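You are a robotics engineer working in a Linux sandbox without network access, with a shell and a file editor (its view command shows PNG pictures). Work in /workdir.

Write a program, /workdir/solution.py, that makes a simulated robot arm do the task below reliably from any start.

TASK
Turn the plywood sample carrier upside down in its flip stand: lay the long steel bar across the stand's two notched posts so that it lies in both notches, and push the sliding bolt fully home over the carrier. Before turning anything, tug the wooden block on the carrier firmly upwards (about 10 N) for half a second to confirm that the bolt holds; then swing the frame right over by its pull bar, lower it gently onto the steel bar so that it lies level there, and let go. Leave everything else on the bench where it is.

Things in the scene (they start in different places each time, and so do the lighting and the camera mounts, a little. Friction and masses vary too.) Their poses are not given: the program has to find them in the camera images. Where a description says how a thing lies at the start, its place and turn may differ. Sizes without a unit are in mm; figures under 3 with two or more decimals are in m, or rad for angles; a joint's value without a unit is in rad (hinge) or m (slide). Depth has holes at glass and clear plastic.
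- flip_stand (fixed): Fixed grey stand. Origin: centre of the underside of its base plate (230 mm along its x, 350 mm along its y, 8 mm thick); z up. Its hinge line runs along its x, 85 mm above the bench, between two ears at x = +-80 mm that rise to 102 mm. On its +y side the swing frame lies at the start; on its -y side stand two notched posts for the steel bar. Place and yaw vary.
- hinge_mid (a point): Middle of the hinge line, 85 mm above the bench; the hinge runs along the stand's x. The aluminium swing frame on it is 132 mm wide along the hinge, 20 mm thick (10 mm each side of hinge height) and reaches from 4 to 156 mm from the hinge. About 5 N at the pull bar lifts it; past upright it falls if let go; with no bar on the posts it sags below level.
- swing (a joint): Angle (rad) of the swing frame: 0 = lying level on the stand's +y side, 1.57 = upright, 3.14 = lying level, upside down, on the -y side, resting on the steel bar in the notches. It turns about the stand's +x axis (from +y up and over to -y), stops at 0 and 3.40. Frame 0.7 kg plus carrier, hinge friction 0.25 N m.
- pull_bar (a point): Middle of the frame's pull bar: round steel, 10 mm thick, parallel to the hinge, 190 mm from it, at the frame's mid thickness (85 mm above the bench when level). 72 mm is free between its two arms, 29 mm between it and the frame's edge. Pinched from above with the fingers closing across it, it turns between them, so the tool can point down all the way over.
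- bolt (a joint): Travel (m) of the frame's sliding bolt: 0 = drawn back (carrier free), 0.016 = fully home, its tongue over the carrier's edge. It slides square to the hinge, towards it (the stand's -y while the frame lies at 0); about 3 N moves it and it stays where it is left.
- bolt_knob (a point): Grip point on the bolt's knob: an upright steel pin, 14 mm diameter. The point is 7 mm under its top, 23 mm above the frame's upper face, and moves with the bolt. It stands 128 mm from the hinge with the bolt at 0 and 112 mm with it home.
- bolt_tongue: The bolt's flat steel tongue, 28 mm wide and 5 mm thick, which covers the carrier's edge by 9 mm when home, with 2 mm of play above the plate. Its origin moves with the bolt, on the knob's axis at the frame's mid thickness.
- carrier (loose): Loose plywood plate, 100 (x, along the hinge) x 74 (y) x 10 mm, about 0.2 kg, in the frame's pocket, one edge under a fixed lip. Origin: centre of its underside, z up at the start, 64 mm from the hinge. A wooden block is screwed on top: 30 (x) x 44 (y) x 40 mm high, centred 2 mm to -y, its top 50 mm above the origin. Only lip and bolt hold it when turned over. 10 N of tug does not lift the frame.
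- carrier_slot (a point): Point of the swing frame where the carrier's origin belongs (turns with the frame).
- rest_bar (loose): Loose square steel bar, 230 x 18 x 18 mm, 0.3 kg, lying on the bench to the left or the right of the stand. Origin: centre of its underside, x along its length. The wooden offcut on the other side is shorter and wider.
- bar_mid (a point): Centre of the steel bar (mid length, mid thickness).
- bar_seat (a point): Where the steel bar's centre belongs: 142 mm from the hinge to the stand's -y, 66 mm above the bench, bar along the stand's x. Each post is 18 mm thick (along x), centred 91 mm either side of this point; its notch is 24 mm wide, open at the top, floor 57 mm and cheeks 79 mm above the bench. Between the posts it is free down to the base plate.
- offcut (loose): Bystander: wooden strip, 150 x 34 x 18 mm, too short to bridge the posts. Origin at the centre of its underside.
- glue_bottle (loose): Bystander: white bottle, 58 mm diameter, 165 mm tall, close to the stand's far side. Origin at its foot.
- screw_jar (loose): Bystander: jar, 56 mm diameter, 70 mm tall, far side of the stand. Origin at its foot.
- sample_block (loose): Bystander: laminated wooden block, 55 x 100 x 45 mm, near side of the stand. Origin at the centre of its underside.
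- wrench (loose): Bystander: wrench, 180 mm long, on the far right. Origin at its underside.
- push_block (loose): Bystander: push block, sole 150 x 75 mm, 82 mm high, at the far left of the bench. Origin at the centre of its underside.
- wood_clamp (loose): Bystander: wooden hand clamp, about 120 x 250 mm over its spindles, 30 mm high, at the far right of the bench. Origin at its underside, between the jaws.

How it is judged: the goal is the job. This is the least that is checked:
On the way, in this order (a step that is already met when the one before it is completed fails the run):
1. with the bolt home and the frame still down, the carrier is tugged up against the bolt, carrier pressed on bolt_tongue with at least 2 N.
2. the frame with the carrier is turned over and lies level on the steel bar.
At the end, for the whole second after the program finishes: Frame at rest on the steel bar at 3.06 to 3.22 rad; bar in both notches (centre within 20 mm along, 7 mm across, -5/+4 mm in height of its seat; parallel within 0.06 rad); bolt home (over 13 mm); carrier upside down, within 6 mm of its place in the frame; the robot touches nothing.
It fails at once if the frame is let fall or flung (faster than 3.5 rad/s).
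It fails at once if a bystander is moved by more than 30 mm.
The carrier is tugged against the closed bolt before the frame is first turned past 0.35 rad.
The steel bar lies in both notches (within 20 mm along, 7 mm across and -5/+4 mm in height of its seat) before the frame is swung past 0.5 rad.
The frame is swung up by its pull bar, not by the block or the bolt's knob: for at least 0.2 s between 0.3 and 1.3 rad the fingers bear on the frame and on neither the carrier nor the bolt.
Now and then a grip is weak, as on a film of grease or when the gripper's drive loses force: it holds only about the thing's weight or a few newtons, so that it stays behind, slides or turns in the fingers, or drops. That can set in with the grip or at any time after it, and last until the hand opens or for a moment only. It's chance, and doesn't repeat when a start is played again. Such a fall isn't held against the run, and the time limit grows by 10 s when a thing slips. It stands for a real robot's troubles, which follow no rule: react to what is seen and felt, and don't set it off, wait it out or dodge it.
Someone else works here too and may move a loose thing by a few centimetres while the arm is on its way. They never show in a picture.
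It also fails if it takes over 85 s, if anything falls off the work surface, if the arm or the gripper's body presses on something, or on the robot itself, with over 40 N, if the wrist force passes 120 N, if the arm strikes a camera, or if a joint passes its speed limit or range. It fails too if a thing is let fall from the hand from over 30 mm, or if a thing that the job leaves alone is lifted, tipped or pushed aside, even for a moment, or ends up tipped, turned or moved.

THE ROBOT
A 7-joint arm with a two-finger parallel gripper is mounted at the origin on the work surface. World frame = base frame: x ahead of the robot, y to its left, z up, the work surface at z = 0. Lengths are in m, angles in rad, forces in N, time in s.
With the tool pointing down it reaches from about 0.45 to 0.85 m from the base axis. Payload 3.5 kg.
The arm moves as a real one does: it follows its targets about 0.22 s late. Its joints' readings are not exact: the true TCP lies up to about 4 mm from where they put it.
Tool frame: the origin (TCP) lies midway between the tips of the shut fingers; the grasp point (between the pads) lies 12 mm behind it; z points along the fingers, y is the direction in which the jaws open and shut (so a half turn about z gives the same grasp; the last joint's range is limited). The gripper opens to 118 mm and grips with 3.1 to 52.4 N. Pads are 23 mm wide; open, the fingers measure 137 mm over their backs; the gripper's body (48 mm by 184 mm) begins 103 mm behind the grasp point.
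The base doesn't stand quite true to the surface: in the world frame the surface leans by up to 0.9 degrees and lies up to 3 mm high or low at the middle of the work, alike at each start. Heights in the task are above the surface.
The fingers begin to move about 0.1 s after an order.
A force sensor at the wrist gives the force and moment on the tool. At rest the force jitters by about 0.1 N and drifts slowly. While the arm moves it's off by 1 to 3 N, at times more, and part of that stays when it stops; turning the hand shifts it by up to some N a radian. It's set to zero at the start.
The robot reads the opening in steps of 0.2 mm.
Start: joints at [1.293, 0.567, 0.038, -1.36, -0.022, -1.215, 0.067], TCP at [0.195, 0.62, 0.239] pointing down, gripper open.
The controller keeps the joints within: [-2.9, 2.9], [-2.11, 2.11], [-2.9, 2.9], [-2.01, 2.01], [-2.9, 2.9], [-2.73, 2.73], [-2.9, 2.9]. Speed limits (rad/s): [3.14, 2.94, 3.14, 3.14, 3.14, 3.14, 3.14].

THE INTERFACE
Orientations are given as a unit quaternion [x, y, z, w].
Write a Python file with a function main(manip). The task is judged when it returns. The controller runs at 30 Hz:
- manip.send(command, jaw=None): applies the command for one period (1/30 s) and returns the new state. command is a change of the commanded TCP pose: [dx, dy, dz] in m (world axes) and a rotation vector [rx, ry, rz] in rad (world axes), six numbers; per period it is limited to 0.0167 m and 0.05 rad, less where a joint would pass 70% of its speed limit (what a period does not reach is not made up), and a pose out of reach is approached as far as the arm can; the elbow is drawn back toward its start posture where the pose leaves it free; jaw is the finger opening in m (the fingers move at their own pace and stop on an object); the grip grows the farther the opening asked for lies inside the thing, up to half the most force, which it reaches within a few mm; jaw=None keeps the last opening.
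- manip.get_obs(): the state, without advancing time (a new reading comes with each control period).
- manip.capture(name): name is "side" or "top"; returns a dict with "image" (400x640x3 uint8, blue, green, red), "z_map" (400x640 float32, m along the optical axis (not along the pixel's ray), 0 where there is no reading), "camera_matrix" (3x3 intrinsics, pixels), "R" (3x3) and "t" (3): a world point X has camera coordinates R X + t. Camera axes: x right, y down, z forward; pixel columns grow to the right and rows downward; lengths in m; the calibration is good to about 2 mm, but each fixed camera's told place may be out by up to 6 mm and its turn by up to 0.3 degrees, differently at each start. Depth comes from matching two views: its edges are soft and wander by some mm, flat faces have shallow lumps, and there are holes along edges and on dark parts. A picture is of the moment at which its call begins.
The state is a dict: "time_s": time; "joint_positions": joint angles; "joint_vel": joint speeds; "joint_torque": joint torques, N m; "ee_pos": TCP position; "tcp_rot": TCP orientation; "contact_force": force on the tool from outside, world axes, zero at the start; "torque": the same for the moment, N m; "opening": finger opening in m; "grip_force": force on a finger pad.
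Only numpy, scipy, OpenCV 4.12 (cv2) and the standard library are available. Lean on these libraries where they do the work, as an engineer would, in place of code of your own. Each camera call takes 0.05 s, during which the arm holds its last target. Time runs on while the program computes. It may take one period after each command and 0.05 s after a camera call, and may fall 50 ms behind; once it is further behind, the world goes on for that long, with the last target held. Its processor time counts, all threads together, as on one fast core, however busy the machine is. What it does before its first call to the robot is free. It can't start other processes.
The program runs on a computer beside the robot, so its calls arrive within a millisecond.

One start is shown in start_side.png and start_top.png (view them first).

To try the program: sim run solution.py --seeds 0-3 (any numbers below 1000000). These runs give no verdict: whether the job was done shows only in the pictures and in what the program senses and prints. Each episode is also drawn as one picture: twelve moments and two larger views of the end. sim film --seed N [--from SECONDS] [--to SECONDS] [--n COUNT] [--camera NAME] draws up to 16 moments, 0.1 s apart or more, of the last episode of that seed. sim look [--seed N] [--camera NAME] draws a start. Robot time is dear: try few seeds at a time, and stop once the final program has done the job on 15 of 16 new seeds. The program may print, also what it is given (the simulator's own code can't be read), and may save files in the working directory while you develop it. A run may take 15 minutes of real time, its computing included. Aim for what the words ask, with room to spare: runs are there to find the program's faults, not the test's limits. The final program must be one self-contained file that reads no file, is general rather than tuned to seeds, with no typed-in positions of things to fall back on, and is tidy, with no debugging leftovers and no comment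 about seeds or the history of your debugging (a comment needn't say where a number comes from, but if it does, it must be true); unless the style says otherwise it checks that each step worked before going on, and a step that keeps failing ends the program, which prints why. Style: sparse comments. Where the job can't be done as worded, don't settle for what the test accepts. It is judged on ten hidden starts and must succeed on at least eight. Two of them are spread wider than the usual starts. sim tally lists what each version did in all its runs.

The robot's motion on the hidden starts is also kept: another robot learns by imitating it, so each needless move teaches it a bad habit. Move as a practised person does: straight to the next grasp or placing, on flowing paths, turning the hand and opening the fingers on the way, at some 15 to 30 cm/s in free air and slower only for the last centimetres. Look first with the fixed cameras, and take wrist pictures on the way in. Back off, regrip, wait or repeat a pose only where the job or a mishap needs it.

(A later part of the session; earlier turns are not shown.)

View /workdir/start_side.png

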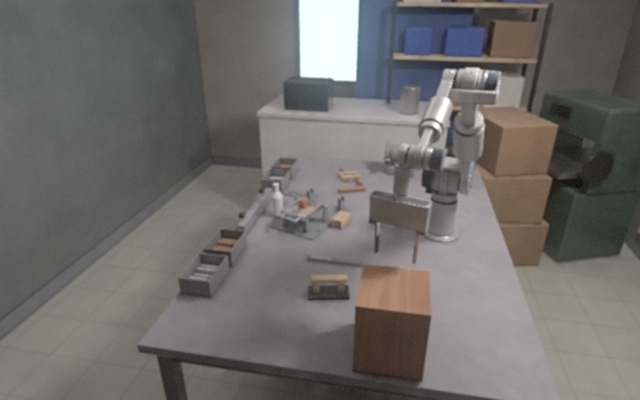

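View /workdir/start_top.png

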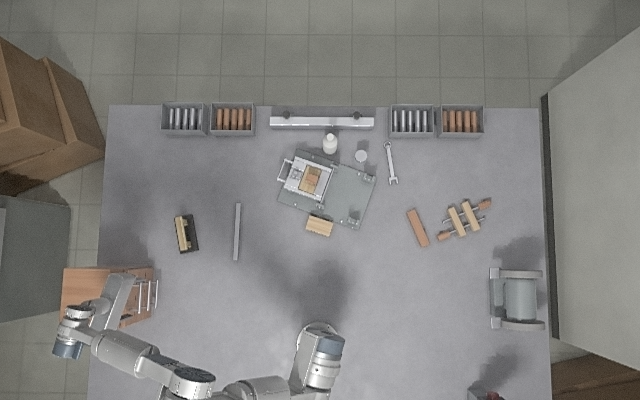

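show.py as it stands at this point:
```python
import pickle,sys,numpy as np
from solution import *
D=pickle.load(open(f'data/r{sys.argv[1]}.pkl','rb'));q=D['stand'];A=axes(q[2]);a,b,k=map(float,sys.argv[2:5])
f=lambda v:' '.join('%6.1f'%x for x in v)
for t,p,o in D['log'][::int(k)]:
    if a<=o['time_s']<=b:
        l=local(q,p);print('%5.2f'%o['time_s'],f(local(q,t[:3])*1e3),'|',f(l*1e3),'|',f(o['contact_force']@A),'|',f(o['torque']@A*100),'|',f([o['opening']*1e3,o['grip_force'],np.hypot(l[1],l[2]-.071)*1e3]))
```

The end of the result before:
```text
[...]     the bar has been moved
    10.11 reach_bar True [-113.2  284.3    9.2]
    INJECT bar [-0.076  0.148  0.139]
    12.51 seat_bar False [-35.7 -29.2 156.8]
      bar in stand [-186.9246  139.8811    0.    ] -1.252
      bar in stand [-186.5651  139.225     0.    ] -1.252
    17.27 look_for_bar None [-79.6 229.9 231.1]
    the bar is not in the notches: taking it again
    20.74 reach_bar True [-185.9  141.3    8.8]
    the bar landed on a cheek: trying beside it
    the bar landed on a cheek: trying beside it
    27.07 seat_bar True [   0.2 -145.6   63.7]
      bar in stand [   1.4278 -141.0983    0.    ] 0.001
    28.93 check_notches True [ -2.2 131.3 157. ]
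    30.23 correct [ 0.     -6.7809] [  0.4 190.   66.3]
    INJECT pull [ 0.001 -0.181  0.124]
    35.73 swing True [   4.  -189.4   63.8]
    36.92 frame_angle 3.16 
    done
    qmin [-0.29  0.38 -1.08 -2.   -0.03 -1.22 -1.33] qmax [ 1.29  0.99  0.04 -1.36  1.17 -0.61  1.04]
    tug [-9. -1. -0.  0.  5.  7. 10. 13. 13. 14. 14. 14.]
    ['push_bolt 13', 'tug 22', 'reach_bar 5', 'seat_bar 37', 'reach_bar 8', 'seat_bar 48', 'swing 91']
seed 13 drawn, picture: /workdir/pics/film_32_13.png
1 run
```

```bash
cd /workdir; python3 show.py 0 3.8 13 4; echo; python3 show.py 13 29.8 35.9 5; python3 show.py 13 11.9 12.6 2
```

View /workdir/pics/m.png

```text
 3.85   -0.0  140.0  110.0 |   -0.4  146.1  107.8 |   -3.3    0.1    0.0 |    0.7   13.3   -0.3 |    5.0    0.0  150.7
 3.98   -0.0  137.4  110.0 |   -0.4  142.2  108.1 |   -3.9    0.6    0.1 |    2.7   12.9    0.6 |    5.0    0.0  147.0
 4.12   -0.0  134.7  110.0 |   -0.0  139.3  109.4 |   -3.3    0.2   -0.1 |    2.8   12.4   -0.4 |    5.0    0.0  144.5
 4.25   -0.0  132.0  110.0 |    0.1  136.6  109.9 |   -3.3    0.2    0.1 |    1.9   11.7    0.6 |    5.0    0.0  142.0
 4.38   -0.0  129.4  110.0 |    0.1  133.8  110.0 |   -4.0    0.6   -0.5 |    1.3   12.7    1.5 |    5.0    0.0  139.4
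 4.52    0.0  126.7  110.0 |    0.1  131.1  110.1 |   -3.5    0.4   -0.3 |    1.9   12.9    0.2 |    5.0    0.0  136.8
 4.65   -0.0  124.0  110.0 |    0.1  128.4  110.1 |   -3.4    0.5   -0.3 |    2.5   11.7    1.1 |    5.0    0.0  134.2
 4.78   -0.0  121.4  110.0 |    0.2  125.8  110.2 |   -3.5    0.5   -0.3 |    7.7    6.8   -0.5 |    5.0    0.1  131.8
 4.92   -0.0  118.7  110.0 |    0.3  123.1  110.2 |   -3.0    0.9   -0.1 |    9.5    4.7   -0.2 |    5.0    0.2  129.2
 5.05   -0.0  116.0  110.0 |    0.3  120.5  110.2 |   -3.1    0.8   -0.2 |   12.4    2.1    0.3 |    5.0    0.2  126.7
 5.18   -0.0  113.4  110.0 |    0.2  117.8  110.2 |   -3.2    0.5   -0.3 |   14.0    1.5    0.2 |    5.0    0.3  124.1
 5.32   -0.0  110.7  110.0 |    0.2  115.1  110.2 |   -2.7    1.0   -0.6 |   16.9   -2.6   -0.3 |    5.0    0.4  121.6
 5.45   -0.0  108.0  110.0 |    0.3  112.4  110.2 |   -2.8    1.1    0.0 |   18.0   -3.1   -1.1 |    5.0    0.4  119.1
 5.58   -0.0  105.4  110.0 |    0.3  109.9  110.2 |   -2.8    1.3    0.0 |   21.1   -5.8   -0.9 |    5.0    0.5  116.7
 5.72   -0.0  102.8  110.0 |    0.2  106.9  110.2 |   -2.5    0.6   -0.1 |   14.6   -5.1   -0.8 |    5.0    0.4  113.9
 5.85   -0.0  101.3  110.0 |   -0.1  104.2  110.1 |   -3.4    0.4   -0.3 |    2.1   12.7   -0.1 |    5.0    0.0  111.3
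 5.98   -0.0  101.0  110.0 |   -0.3  102.1  110.1 |   -3.3    0.4    0.0 |    1.9   12.7   -0.0 |    5.0    0.0  109.3
 6.12   -0.2  103.8  110.1 |    0.1  101.5  110.1 |   -3.5    0.7   -0.3 |    3.0   12.0    0.5 |    5.0    0.0  108.8
 6.25   -0.2  103.8  110.1 |    3.2  101.6  110.4 |   14.4   -2.1   -0.7 |  -49.0 -386.1  -14.6 |   19.2    6.4  109.0
 6.38   -0.2   99.5  110.1 |    2.2  101.0  110.3 |   -3.2    0.3    0.2 |    1.9    9.9    0.6 |   48.9    0.0  108.3
 6.52   -0.1   80.0  110.0 |    1.3  101.1  110.2 |   -3.9    1.1   -0.3 |    9.0   14.4    0.5 |   57.5    0.0  108.4
 6.65   -0.0   63.9  110.0 |    0.3   91.3  110.1 |   -2.9    0.6   -0.3 |    5.4   13.1    0.7 |   58.0    0.0   99.3
 6.78    0.0   62.0  110.0 |    0.1   86.2  111.5 |   -7.6   45.3   16.0 |  962.7  143.0 -135.8 |   58.0   22.8   95.2
 6.92    0.0   62.0  110.0 |   -0.0   85.8  112.4 |   -7.8   53.7   19.2 | 1137.7  154.2 -157.5 |   58.0   27.0   95.3
 7.05    0.0   62.0  110.0 |   -0.1   85.8  112.5 |   -7.7   55.9   20.4 | 1185.4  160.4 -162.3 |   58.0   28.1   95.3
 7.18    0.0   62.0  110.0 |   -0.1   85.9  112.5 |   -7.9   56.2   20.6 | 1187.8  160.4 -163.8 |   58.0   28.2   95.4
 7.32    0.0   62.0  110.0 |   -0.1   85.9  112.5 |   -7.7   55.8   20.4 | 1179.9  158.7 -162.0 |   58.0   28.0   95.4
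 7.45    0.0   62.0  110.0 |   -3.5   86.4  111.5 |  -23.8   59.8   29.6 | 1246.7  519.5 -168.1 |   49.4   30.2   95.4
 7.58    0.0   62.0  110.0 |   -6.7   86.6  110.8 |  -33.5   63.7   31.9 | 1332.2  720.6 -157.1 |   37.4   32.5   95.3
 7.72    0.0   62.0  110.0 |  -13.3   86.8  110.2 |  -36.8   64.8   32.1 | 1342.6  787.3 -133.7 |   22.9   33.3   95.3
 7.85    0.0   62.0  110.0 |  -12.0   87.0  110.3 |  -25.1   62.3   28.1 | 1297.5  529.3 -132.9 |   23.6   31.5   95.5
 7.98    0.0   62.0  110.5 |   -0.8   86.9  111.2 |    6.8   46.4   21.1 |  980.0 -170.9 -111.2 |   49.4   23.2   95.8
 8.12    0.0   62.0  120.9 |    2.7   86.5  112.4 |    8.9   45.8   21.0 |  963.5 -190.9 -118.8 |   57.3   22.7   95.9
 8.25    0.0   62.0  144.1 |    2.2   84.7  116.3 |    6.5   33.7    5.5 |  743.3 -186.2  -86.8 |   57.8   16.8   96.0
 8.38    0.0   62.0  154.5 |    0.2   76.7  130.2 |    3.6   15.5   -4.7 |  347.8 -164.9  -37.3 |   58.0    6.1   96.9
 8.52    0.0   62.0  155.0 |   -4.6   68.6  143.9 |   -4.7    5.5   -1.4 |   57.9   36.4   -6.3 |   58.0    0.8  100.1
 8.65    0.0   62.0  155.0 |   -3.3   63.1  150.9 |   -3.6   -0.8   -0.4 |   -0.9   11.5    0.2 |   58.0    0.0  101.8
 8.78    0.0   62.5  155.0 |   -1.7   62.2  153.1 |   -3.0    0.4   -0.2 |    1.6   12.3    0.3 |   58.0    0.0  103.0
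 8.92   -0.0   73.0  154.1 |   -0.8   62.0  154.0 |   -3.7    0.4   -0.1 |    2.2   12.5    0.0 |   43.6    0.0  103.6
 9.05   -0.0  102.4  151.7 |    0.3   64.8  154.9 |   -4.2   -1.4   -0.1 |   -7.2   13.5    0.5 |   14.0    0.0  106.0
 9.18    0.0  138.2  148.7 |    1.6   84.3  156.6 |   -3.3   -0.7    0.4 |   -3.5   12.8    1.1 |    5.5    0.0  120.1
 9.32   -0.0  168.8  144.6 |    2.1  114.0  154.5 |   -3.3   -0.1   -0.5 |   -0.7   12.8    0.7 |    5.0    0.0  141.3
 9.45   -0.0  179.0  135.8 |    2.3  146.1  150.7 |   -3.1    1.1    0.9 |    6.7   10.9    0.4 |    5.0    0.0  166.5
 9.58   -0.0  174.9  123.9 |   -0.4  166.5  143.1 |   -3.7    1.0    0.3 |    7.3   18.0    0.2 |    5.0    0.0  181.5
 9.72   -0.0  169.4  113.8 |    2.7  173.5  133.2 |   -3.6    0.7   -0.3 |    5.8    9.5    1.0 |    5.0    0.0  184.3
 9.85   -0.0  163.2  110.2 |    2.0  173.3  121.8 |   -3.6    0.7    0.2 |    5.4   14.0    1.9 |    5.0    0.0  180.6
 9.98   -0.0  156.5  110.0 |    0.4  169.0  114.1 |   -4.3    0.9   -0.7 |    2.8   14.5    0.5 |    5.0    0.0  174.4
10.12   -0.0  150.0  110.0 |    0.4  161.9  111.3 |   -2.9    0.5   -0.5 |    1.9   11.9    1.0 |    5.0    0.0  166.9
10.25   -0.0  144.8  110.0 |    0.1  154.7  109.3 |   -4.2    0.6   -0.1 |    1.1   13.3    0.1 |    5.0    0.0  159.4
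10.38   -0.0  141.6  110.0 |   -0.2  148.8  107.9 |   -3.6    0.2   -0.2 |   -0.2   11.8    0.2 |    5.0    0.0  153.3
10.52   -0.0  138.9  110.0 |   -0.5  145.4  107.8 |   -3.5    0.4   -0.3 |    2.2   11.7    0.2 |    5.0    0.0  150.0
10.65   -0.0  136.3  110.0 |   -0.1  141.6  109.2 |   -3.2   -0.0    0.3 |    1.3   12.1   -0.2 |    5.0    0.0  146.7
10.78   -0.0  133.6  110.0 |    0.1  138.4  109.8 |   -4.0    0.1    0.0 |    2.8   13.3   -0.4 |    5.0    0.0  143.7
10.92   -0.0  130.9  110.0 |    0.1  135.5  109.9 |   -3.2    0.3   -0.2 |    2.2   12.6   -0.7 |    5.0    0.0  141.0
11.05   -0.0  128.3  110.0 |    0.1  132.7  110.1 |   -3.0    0.5   -0.2 |    1.1   12.9    0.1 |    5.0    0.0  138.4
11.18   -0.0  125.6  110.0 |    0.2  130.0  110.1 |   -3.7    0.7   -0.7 |    4.4   10.5    1.6 |    5.0    0.1  135.8
11.32   -0.0  122.9  110.0 |    0.2  127.4  110.2 |   -3.7    0.4   -0.3 |    7.7    7.1    0.5 |    5.0    0.1  133.3
11.45   -0.0  120.3  110.0 |    0.3  124.8  110.2 |   -3.3    0.7   -0.6 |    9.9    5.3    0.6 |    5.0    0.2  130.8
11.58   -0.0  117.6  110.0 |    0.2  122.0  110.2 |   -3.1    1.1   -0.3 |   12.3    2.1    0.0 |    5.0    0.2  128.2
11.72   -0.0  114.9  110.0 |    0.2  119.3  110.2 |   -2.9    0.8    0.0 |   14.5   -0.9    0.1 |    5.0    0.3  125.6
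11.85   -0.0  112.3  110.0 |    0.2  116.7  110.2 |   -2.9    0.8   -0.0 |   16.5   -2.8   -0.5 |    5.0    0.4  123.1
11.98   -0.0  109.6  110.0 |    0.2  114.0  110.2 |   -2.6    0.8   -0.2 |   12.8    1.3   -0.5 |    5.0    0.3  120.6
12.12   -0.0  106.9  110.0 |    0.3  111.4  110.2 |   -2.3    1.2   -0.0 |   20.5   -6.9   -1.8 |    5.0    0.5  118.1
12.25   -0.0  104.3  110.0 |    0.2  108.5  110.2 |   -2.8    1.4   -0.1 |   13.0   -0.8   -0.3 |    5.0    0.3  115.4
12.38   -0.0  102.0  110.0 |   -0.2  105.4  110.1 |   -3.8    0.8   -0.1 |    1.2   14.4    1.7 |    5.0    0.0  112.4
12.52   -0.0  101.1  110.0 |   -0.0  103.3  110.1 |   -3.2    0.8   -0.3 |    1.7   11.2    0.9 |    5.0    0.0  110.5
12.65    0.1  104.1  110.1 |    0.1  101.8  110.1 |   -3.3    0.6   -0.0 |    1.9   12.2    0.9 |    5.0    0.0  109.1
12.78    0.1  104.1  110.1 |    0.1  101.6  110.2 |   -3.4    0.7   -0.1 |    2.9   12.1    0.1 |    7.7    0.0  108.8
12.92    0.1  103.4  110.1 |    0.1  101.4  110.2 |   -4.6   -0.0   -0.5 |   -0.9   22.0    0.7 |   33.9    0.0  108.7

29.93   -0.0  196.8   66.0 |    0.1  197.4   67.4 |    3.2    3.7    0.2 |    0.7    1.5  -11.2 |   29.9    0.0  197.4
30.09   -0.0  196.8   66.0 |    0.4  193.3   66.5 |   -2.4   -9.9   10.4 | -278.7  110.6  -23.2 |   16.2    6.4  193.4
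30.26   -0.0  196.6   66.1 |    0.4  190.0   66.3 |   -8.8  -10.8   35.2 | -319.7  241.3  -20.7 |    9.6   26.2  190.1
30.43   -0.0  190.1   72.9 |    0.4  190.0   66.3 |   -9.1   -8.9   35.5 | -279.8  250.2  -20.1 |    9.6   26.2  190.1
30.59    0.0  187.5   91.8 |    0.4  190.0   68.1 |    2.6    0.2   -6.5 |  -76.4   25.6  -13.8 |    9.6   26.2  190.0
30.76   -0.0  182.1  118.4 |    0.3  189.3   83.9 |   13.2    7.6   -7.0 |  117.0 -184.0  -18.9 |    9.6   26.2  189.7
30.93   -0.0  170.8  149.4 |    0.2  185.5  109.0 |   11.2   10.5   -5.6 |  154.1 -163.3  -18.5 |    9.6   26.2  189.4
31.09   -0.0  154.4  178.3 |    0.2  176.7  138.3 |   11.3   12.1   -4.1 |  186.6 -136.8  -20.7 |    9.6   26.2  189.1
31.26   -0.0  133.3  204.0 |    0.1  162.6  167.4 |    9.2   12.6   -1.8 |  203.7 -118.5  -19.2 |    9.6   26.2  189.0
31.43   -0.0  108.3  225.9 |    0.0  144.0  193.9 |    8.0   12.9   -0.5 |  202.8 -110.8  -23.6 |    9.6   26.2  189.3
31.59   -0.0   79.8  243.1 |   -0.0  121.7  216.7 |    8.5   12.2    1.7 |  197.5 -102.2  -25.8 |    9.6   26.2  189.8
31.76    0.0   48.8  255.2 |   -0.1   96.3  235.3 |    6.4   14.2    8.2 |  244.5  -52.5  -27.3 |    9.6   26.2  190.4
31.93    0.0   16.2  261.8 |   -0.1   66.4  249.7 |    1.9   12.9   11.9 |  208.4   10.8  -29.4 |    9.6   26.2  190.6
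32.09   -0.0  -16.9  262.0 |   -0.1   32.2  258.2 |   -3.0    7.6    3.4 |  101.8  129.0  -27.8 |    9.6   26.2  189.9
32.26    0.0  -49.5  255.1 |   -0.0   -2.2  260.3 |    1.5    5.8    1.3 |   72.7   43.0  -31.6 |    9.6   26.2  189.3
32.42   -0.0  -80.3  242.6 |   -0.0  -36.3  256.7 |    2.8    5.3   -2.3 |   58.7   33.5  -28.4 |    9.6   26.2  189.2
32.59    0.0 -108.6  225.0 |    0.1  -68.2  248.2 |    1.7    4.7    3.3 |   20.5   57.9  -29.1 |    9.6   26.2  189.9
32.76    0.0 -133.5  203.1 |    0.2  -98.4  232.7 |   -0.7    1.9    4.1 |  -25.0   65.3  -30.7 |    9.6   26.2  189.3
32.92   -0.0 -154.4  177.2 |    0.3 -125.2  211.9 |    0.6   -0.7    6.2 |  -72.7   82.4  -31.1 |    9.6   26.2  188.5
33.09   -0.0 -170.1  149.5 |    0.4 -148.6  186.4 |    2.5    3.3    0.3 |    3.8   23.7  -23.3 |    9.6   26.2  188.1
33.26   -0.0 -178.8  127.2 |    0.5 -166.5  159.6 |    3.2    3.4   -1.0 |   17.2  -12.9  -19.7 |    9.6   26.2  188.6
33.42    0.0 -183.2  111.0 |    0.6 -177.4  136.0 |    3.7   -0.1   -0.9 |  -38.9  -15.0  -19.3 |    9.6   26.2  189.0
33.59    0.0 -185.4   99.5 |    0.7 -183.3  117.1 |    4.8   -1.7   -0.2 |  -88.8  -34.2  -18.4 |    9.6   26.2  189.0
33.76    0.0 -186.6   91.3 |   -0.2 -184.1  103.5 |    3.5    3.9   -0.0 |    2.2    1.4  -12.2 |   20.7    0.0  187.0
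33.92    0.0 -187.2   85.6 |    0.1 -185.5   94.2 |    3.2    4.2    0.3 |    1.0    1.0  -11.7 |   21.9    0.0  186.9
34.09   -0.0 -187.5   81.6 |    0.1 -186.6   87.7 |    3.6    3.7    0.0 |    1.4    0.6  -10.7 |   22.1    0.0  187.3
34.26   -0.0 -187.7   78.5 |    0.2 -189.3   85.0 |   -4.2    7.1   38.5 |   56.1  144.2  -17.8 |    8.0   31.6  189.8
34.42   -0.0 -187.8   75.9 |    0.2 -189.2   84.7 |   -9.1    7.4   65.5 |   54.9  249.1  -19.5 |    8.2   35.7  189.7
34.59    0.0 -187.9   73.2 |    0.3 -189.3   84.3 |  -14.7   11.5   89.2 |  161.6  369.1  -12.0 |    8.4   36.2  189.8
34.76    0.0 -188.0   70.5 |    1.8 -189.3   79.2 |   -4.2    5.6   46.4 |   32.5  138.1  -17.2 |    9.6   26.2  189.5
34.92    0.0 -188.0   67.9 |    2.4 -189.3   76.2 |   -3.2    5.5   47.3 |   35.6  118.4  -17.7 |    9.6   26.2  189.4
35.09   -0.0 -188.0   65.2 |    2.8 -189.3   73.6 |   -2.5    5.5   46.9 |   30.8  104.2  -17.5 |    9.6   26.2  189.3
35.26    0.0 -187.9   62.5 |    3.2 -189.3   71.1 |   -2.4    5.4   47.2 |   25.5   91.4  -17.5 |    9.6   26.2  189.3
35.42   -0.0 -187.8   59.9 |    3.5 -189.3   68.4 |   -1.5    4.5   47.1 |   17.6   78.5  -16.4 |    9.6   26.2  189.4
35.59   -0.0 -187.7   57.4 |    3.8 -189.4   65.8 |   -1.2    4.7   47.6 |    7.1   68.4  -18.0 |    9.6   26.2  189.4
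35.76    4.0 -189.4   64.3 |    4.0 -189.4   63.3 |    0.3    2.9   41.8 |  -20.3   38.9  -16.5 |    9.4   25.9  189.5
11.91  -57.3   78.6  167.2 |  -71.8  130.4  149.5 |    2.9    4.0   -2.8 |    1.2   -0.6   -8.9 |   17.8   26.2  152.2
11.97  -52.7   61.5  168.1 |  -69.0  113.7  155.1 |    2.9    2.7   -1.1 |    1.4   -0.0   -9.0 |   25.0    0.0  141.4
12.04  -48.1   44.2  167.8 |  -65.5   97.0  159.4 |    2.1    2.5   -0.9 |    1.0    2.1   -7.9 |   28.7    0.0  131.3
12.11  -43.5   27.0  166.3 |  -61.0   80.4  162.5 |    2.8    4.0    0.2 |    1.9    1.1   -9.2 |   29.8    0.0  121.8
12.18  -38.9   10.0  163.4 |  -56.3   63.3  164.1 |    3.5    4.9    1.0 |    1.0    1.4   -9.5 |   29.9    0.0  112.6
12.24  -34.4   -6.9  159.4 |  -51.5   45.8  164.9 |    2.1    4.0    0.2 |    2.2    1.1   -9.6 |   29.9    0.0  104.5
12.31  -29.9  -23.7  154.7 |  -46.9   28.4  165.4 |    2.0    4.1    1.7 |   -1.1   -0.5  -10.4 |   29.9    0.0   98.6
12.38  -25.4  -40.5  150.0 |  -43.3   11.6  163.9 |    2.4    2.9    0.1 |    1.2   -0.9   -9.6 |   29.9    0.0   93.7
12.44  -20.9  -57.3  145.3 |  -40.1   -5.2  160.7 |    2.4    4.5   -0.2 |    1.5    2.6  -10.2 |   22.1    0.0   89.9
12.51  -16.4  -74.1  140.6 |  -35.7  -22.5  156.8 |    3.4    3.7    0.7 |    1.5   -0.4  -10.4 |   12.0    0.0   88.7
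12.57  -16.4  -74.1  140.6 |  -31.4  -40.1  152.6 |    4.1    3.7    0.3 |    0.6   -0.9  -10.0 |    8.9    0.0   90.9
```

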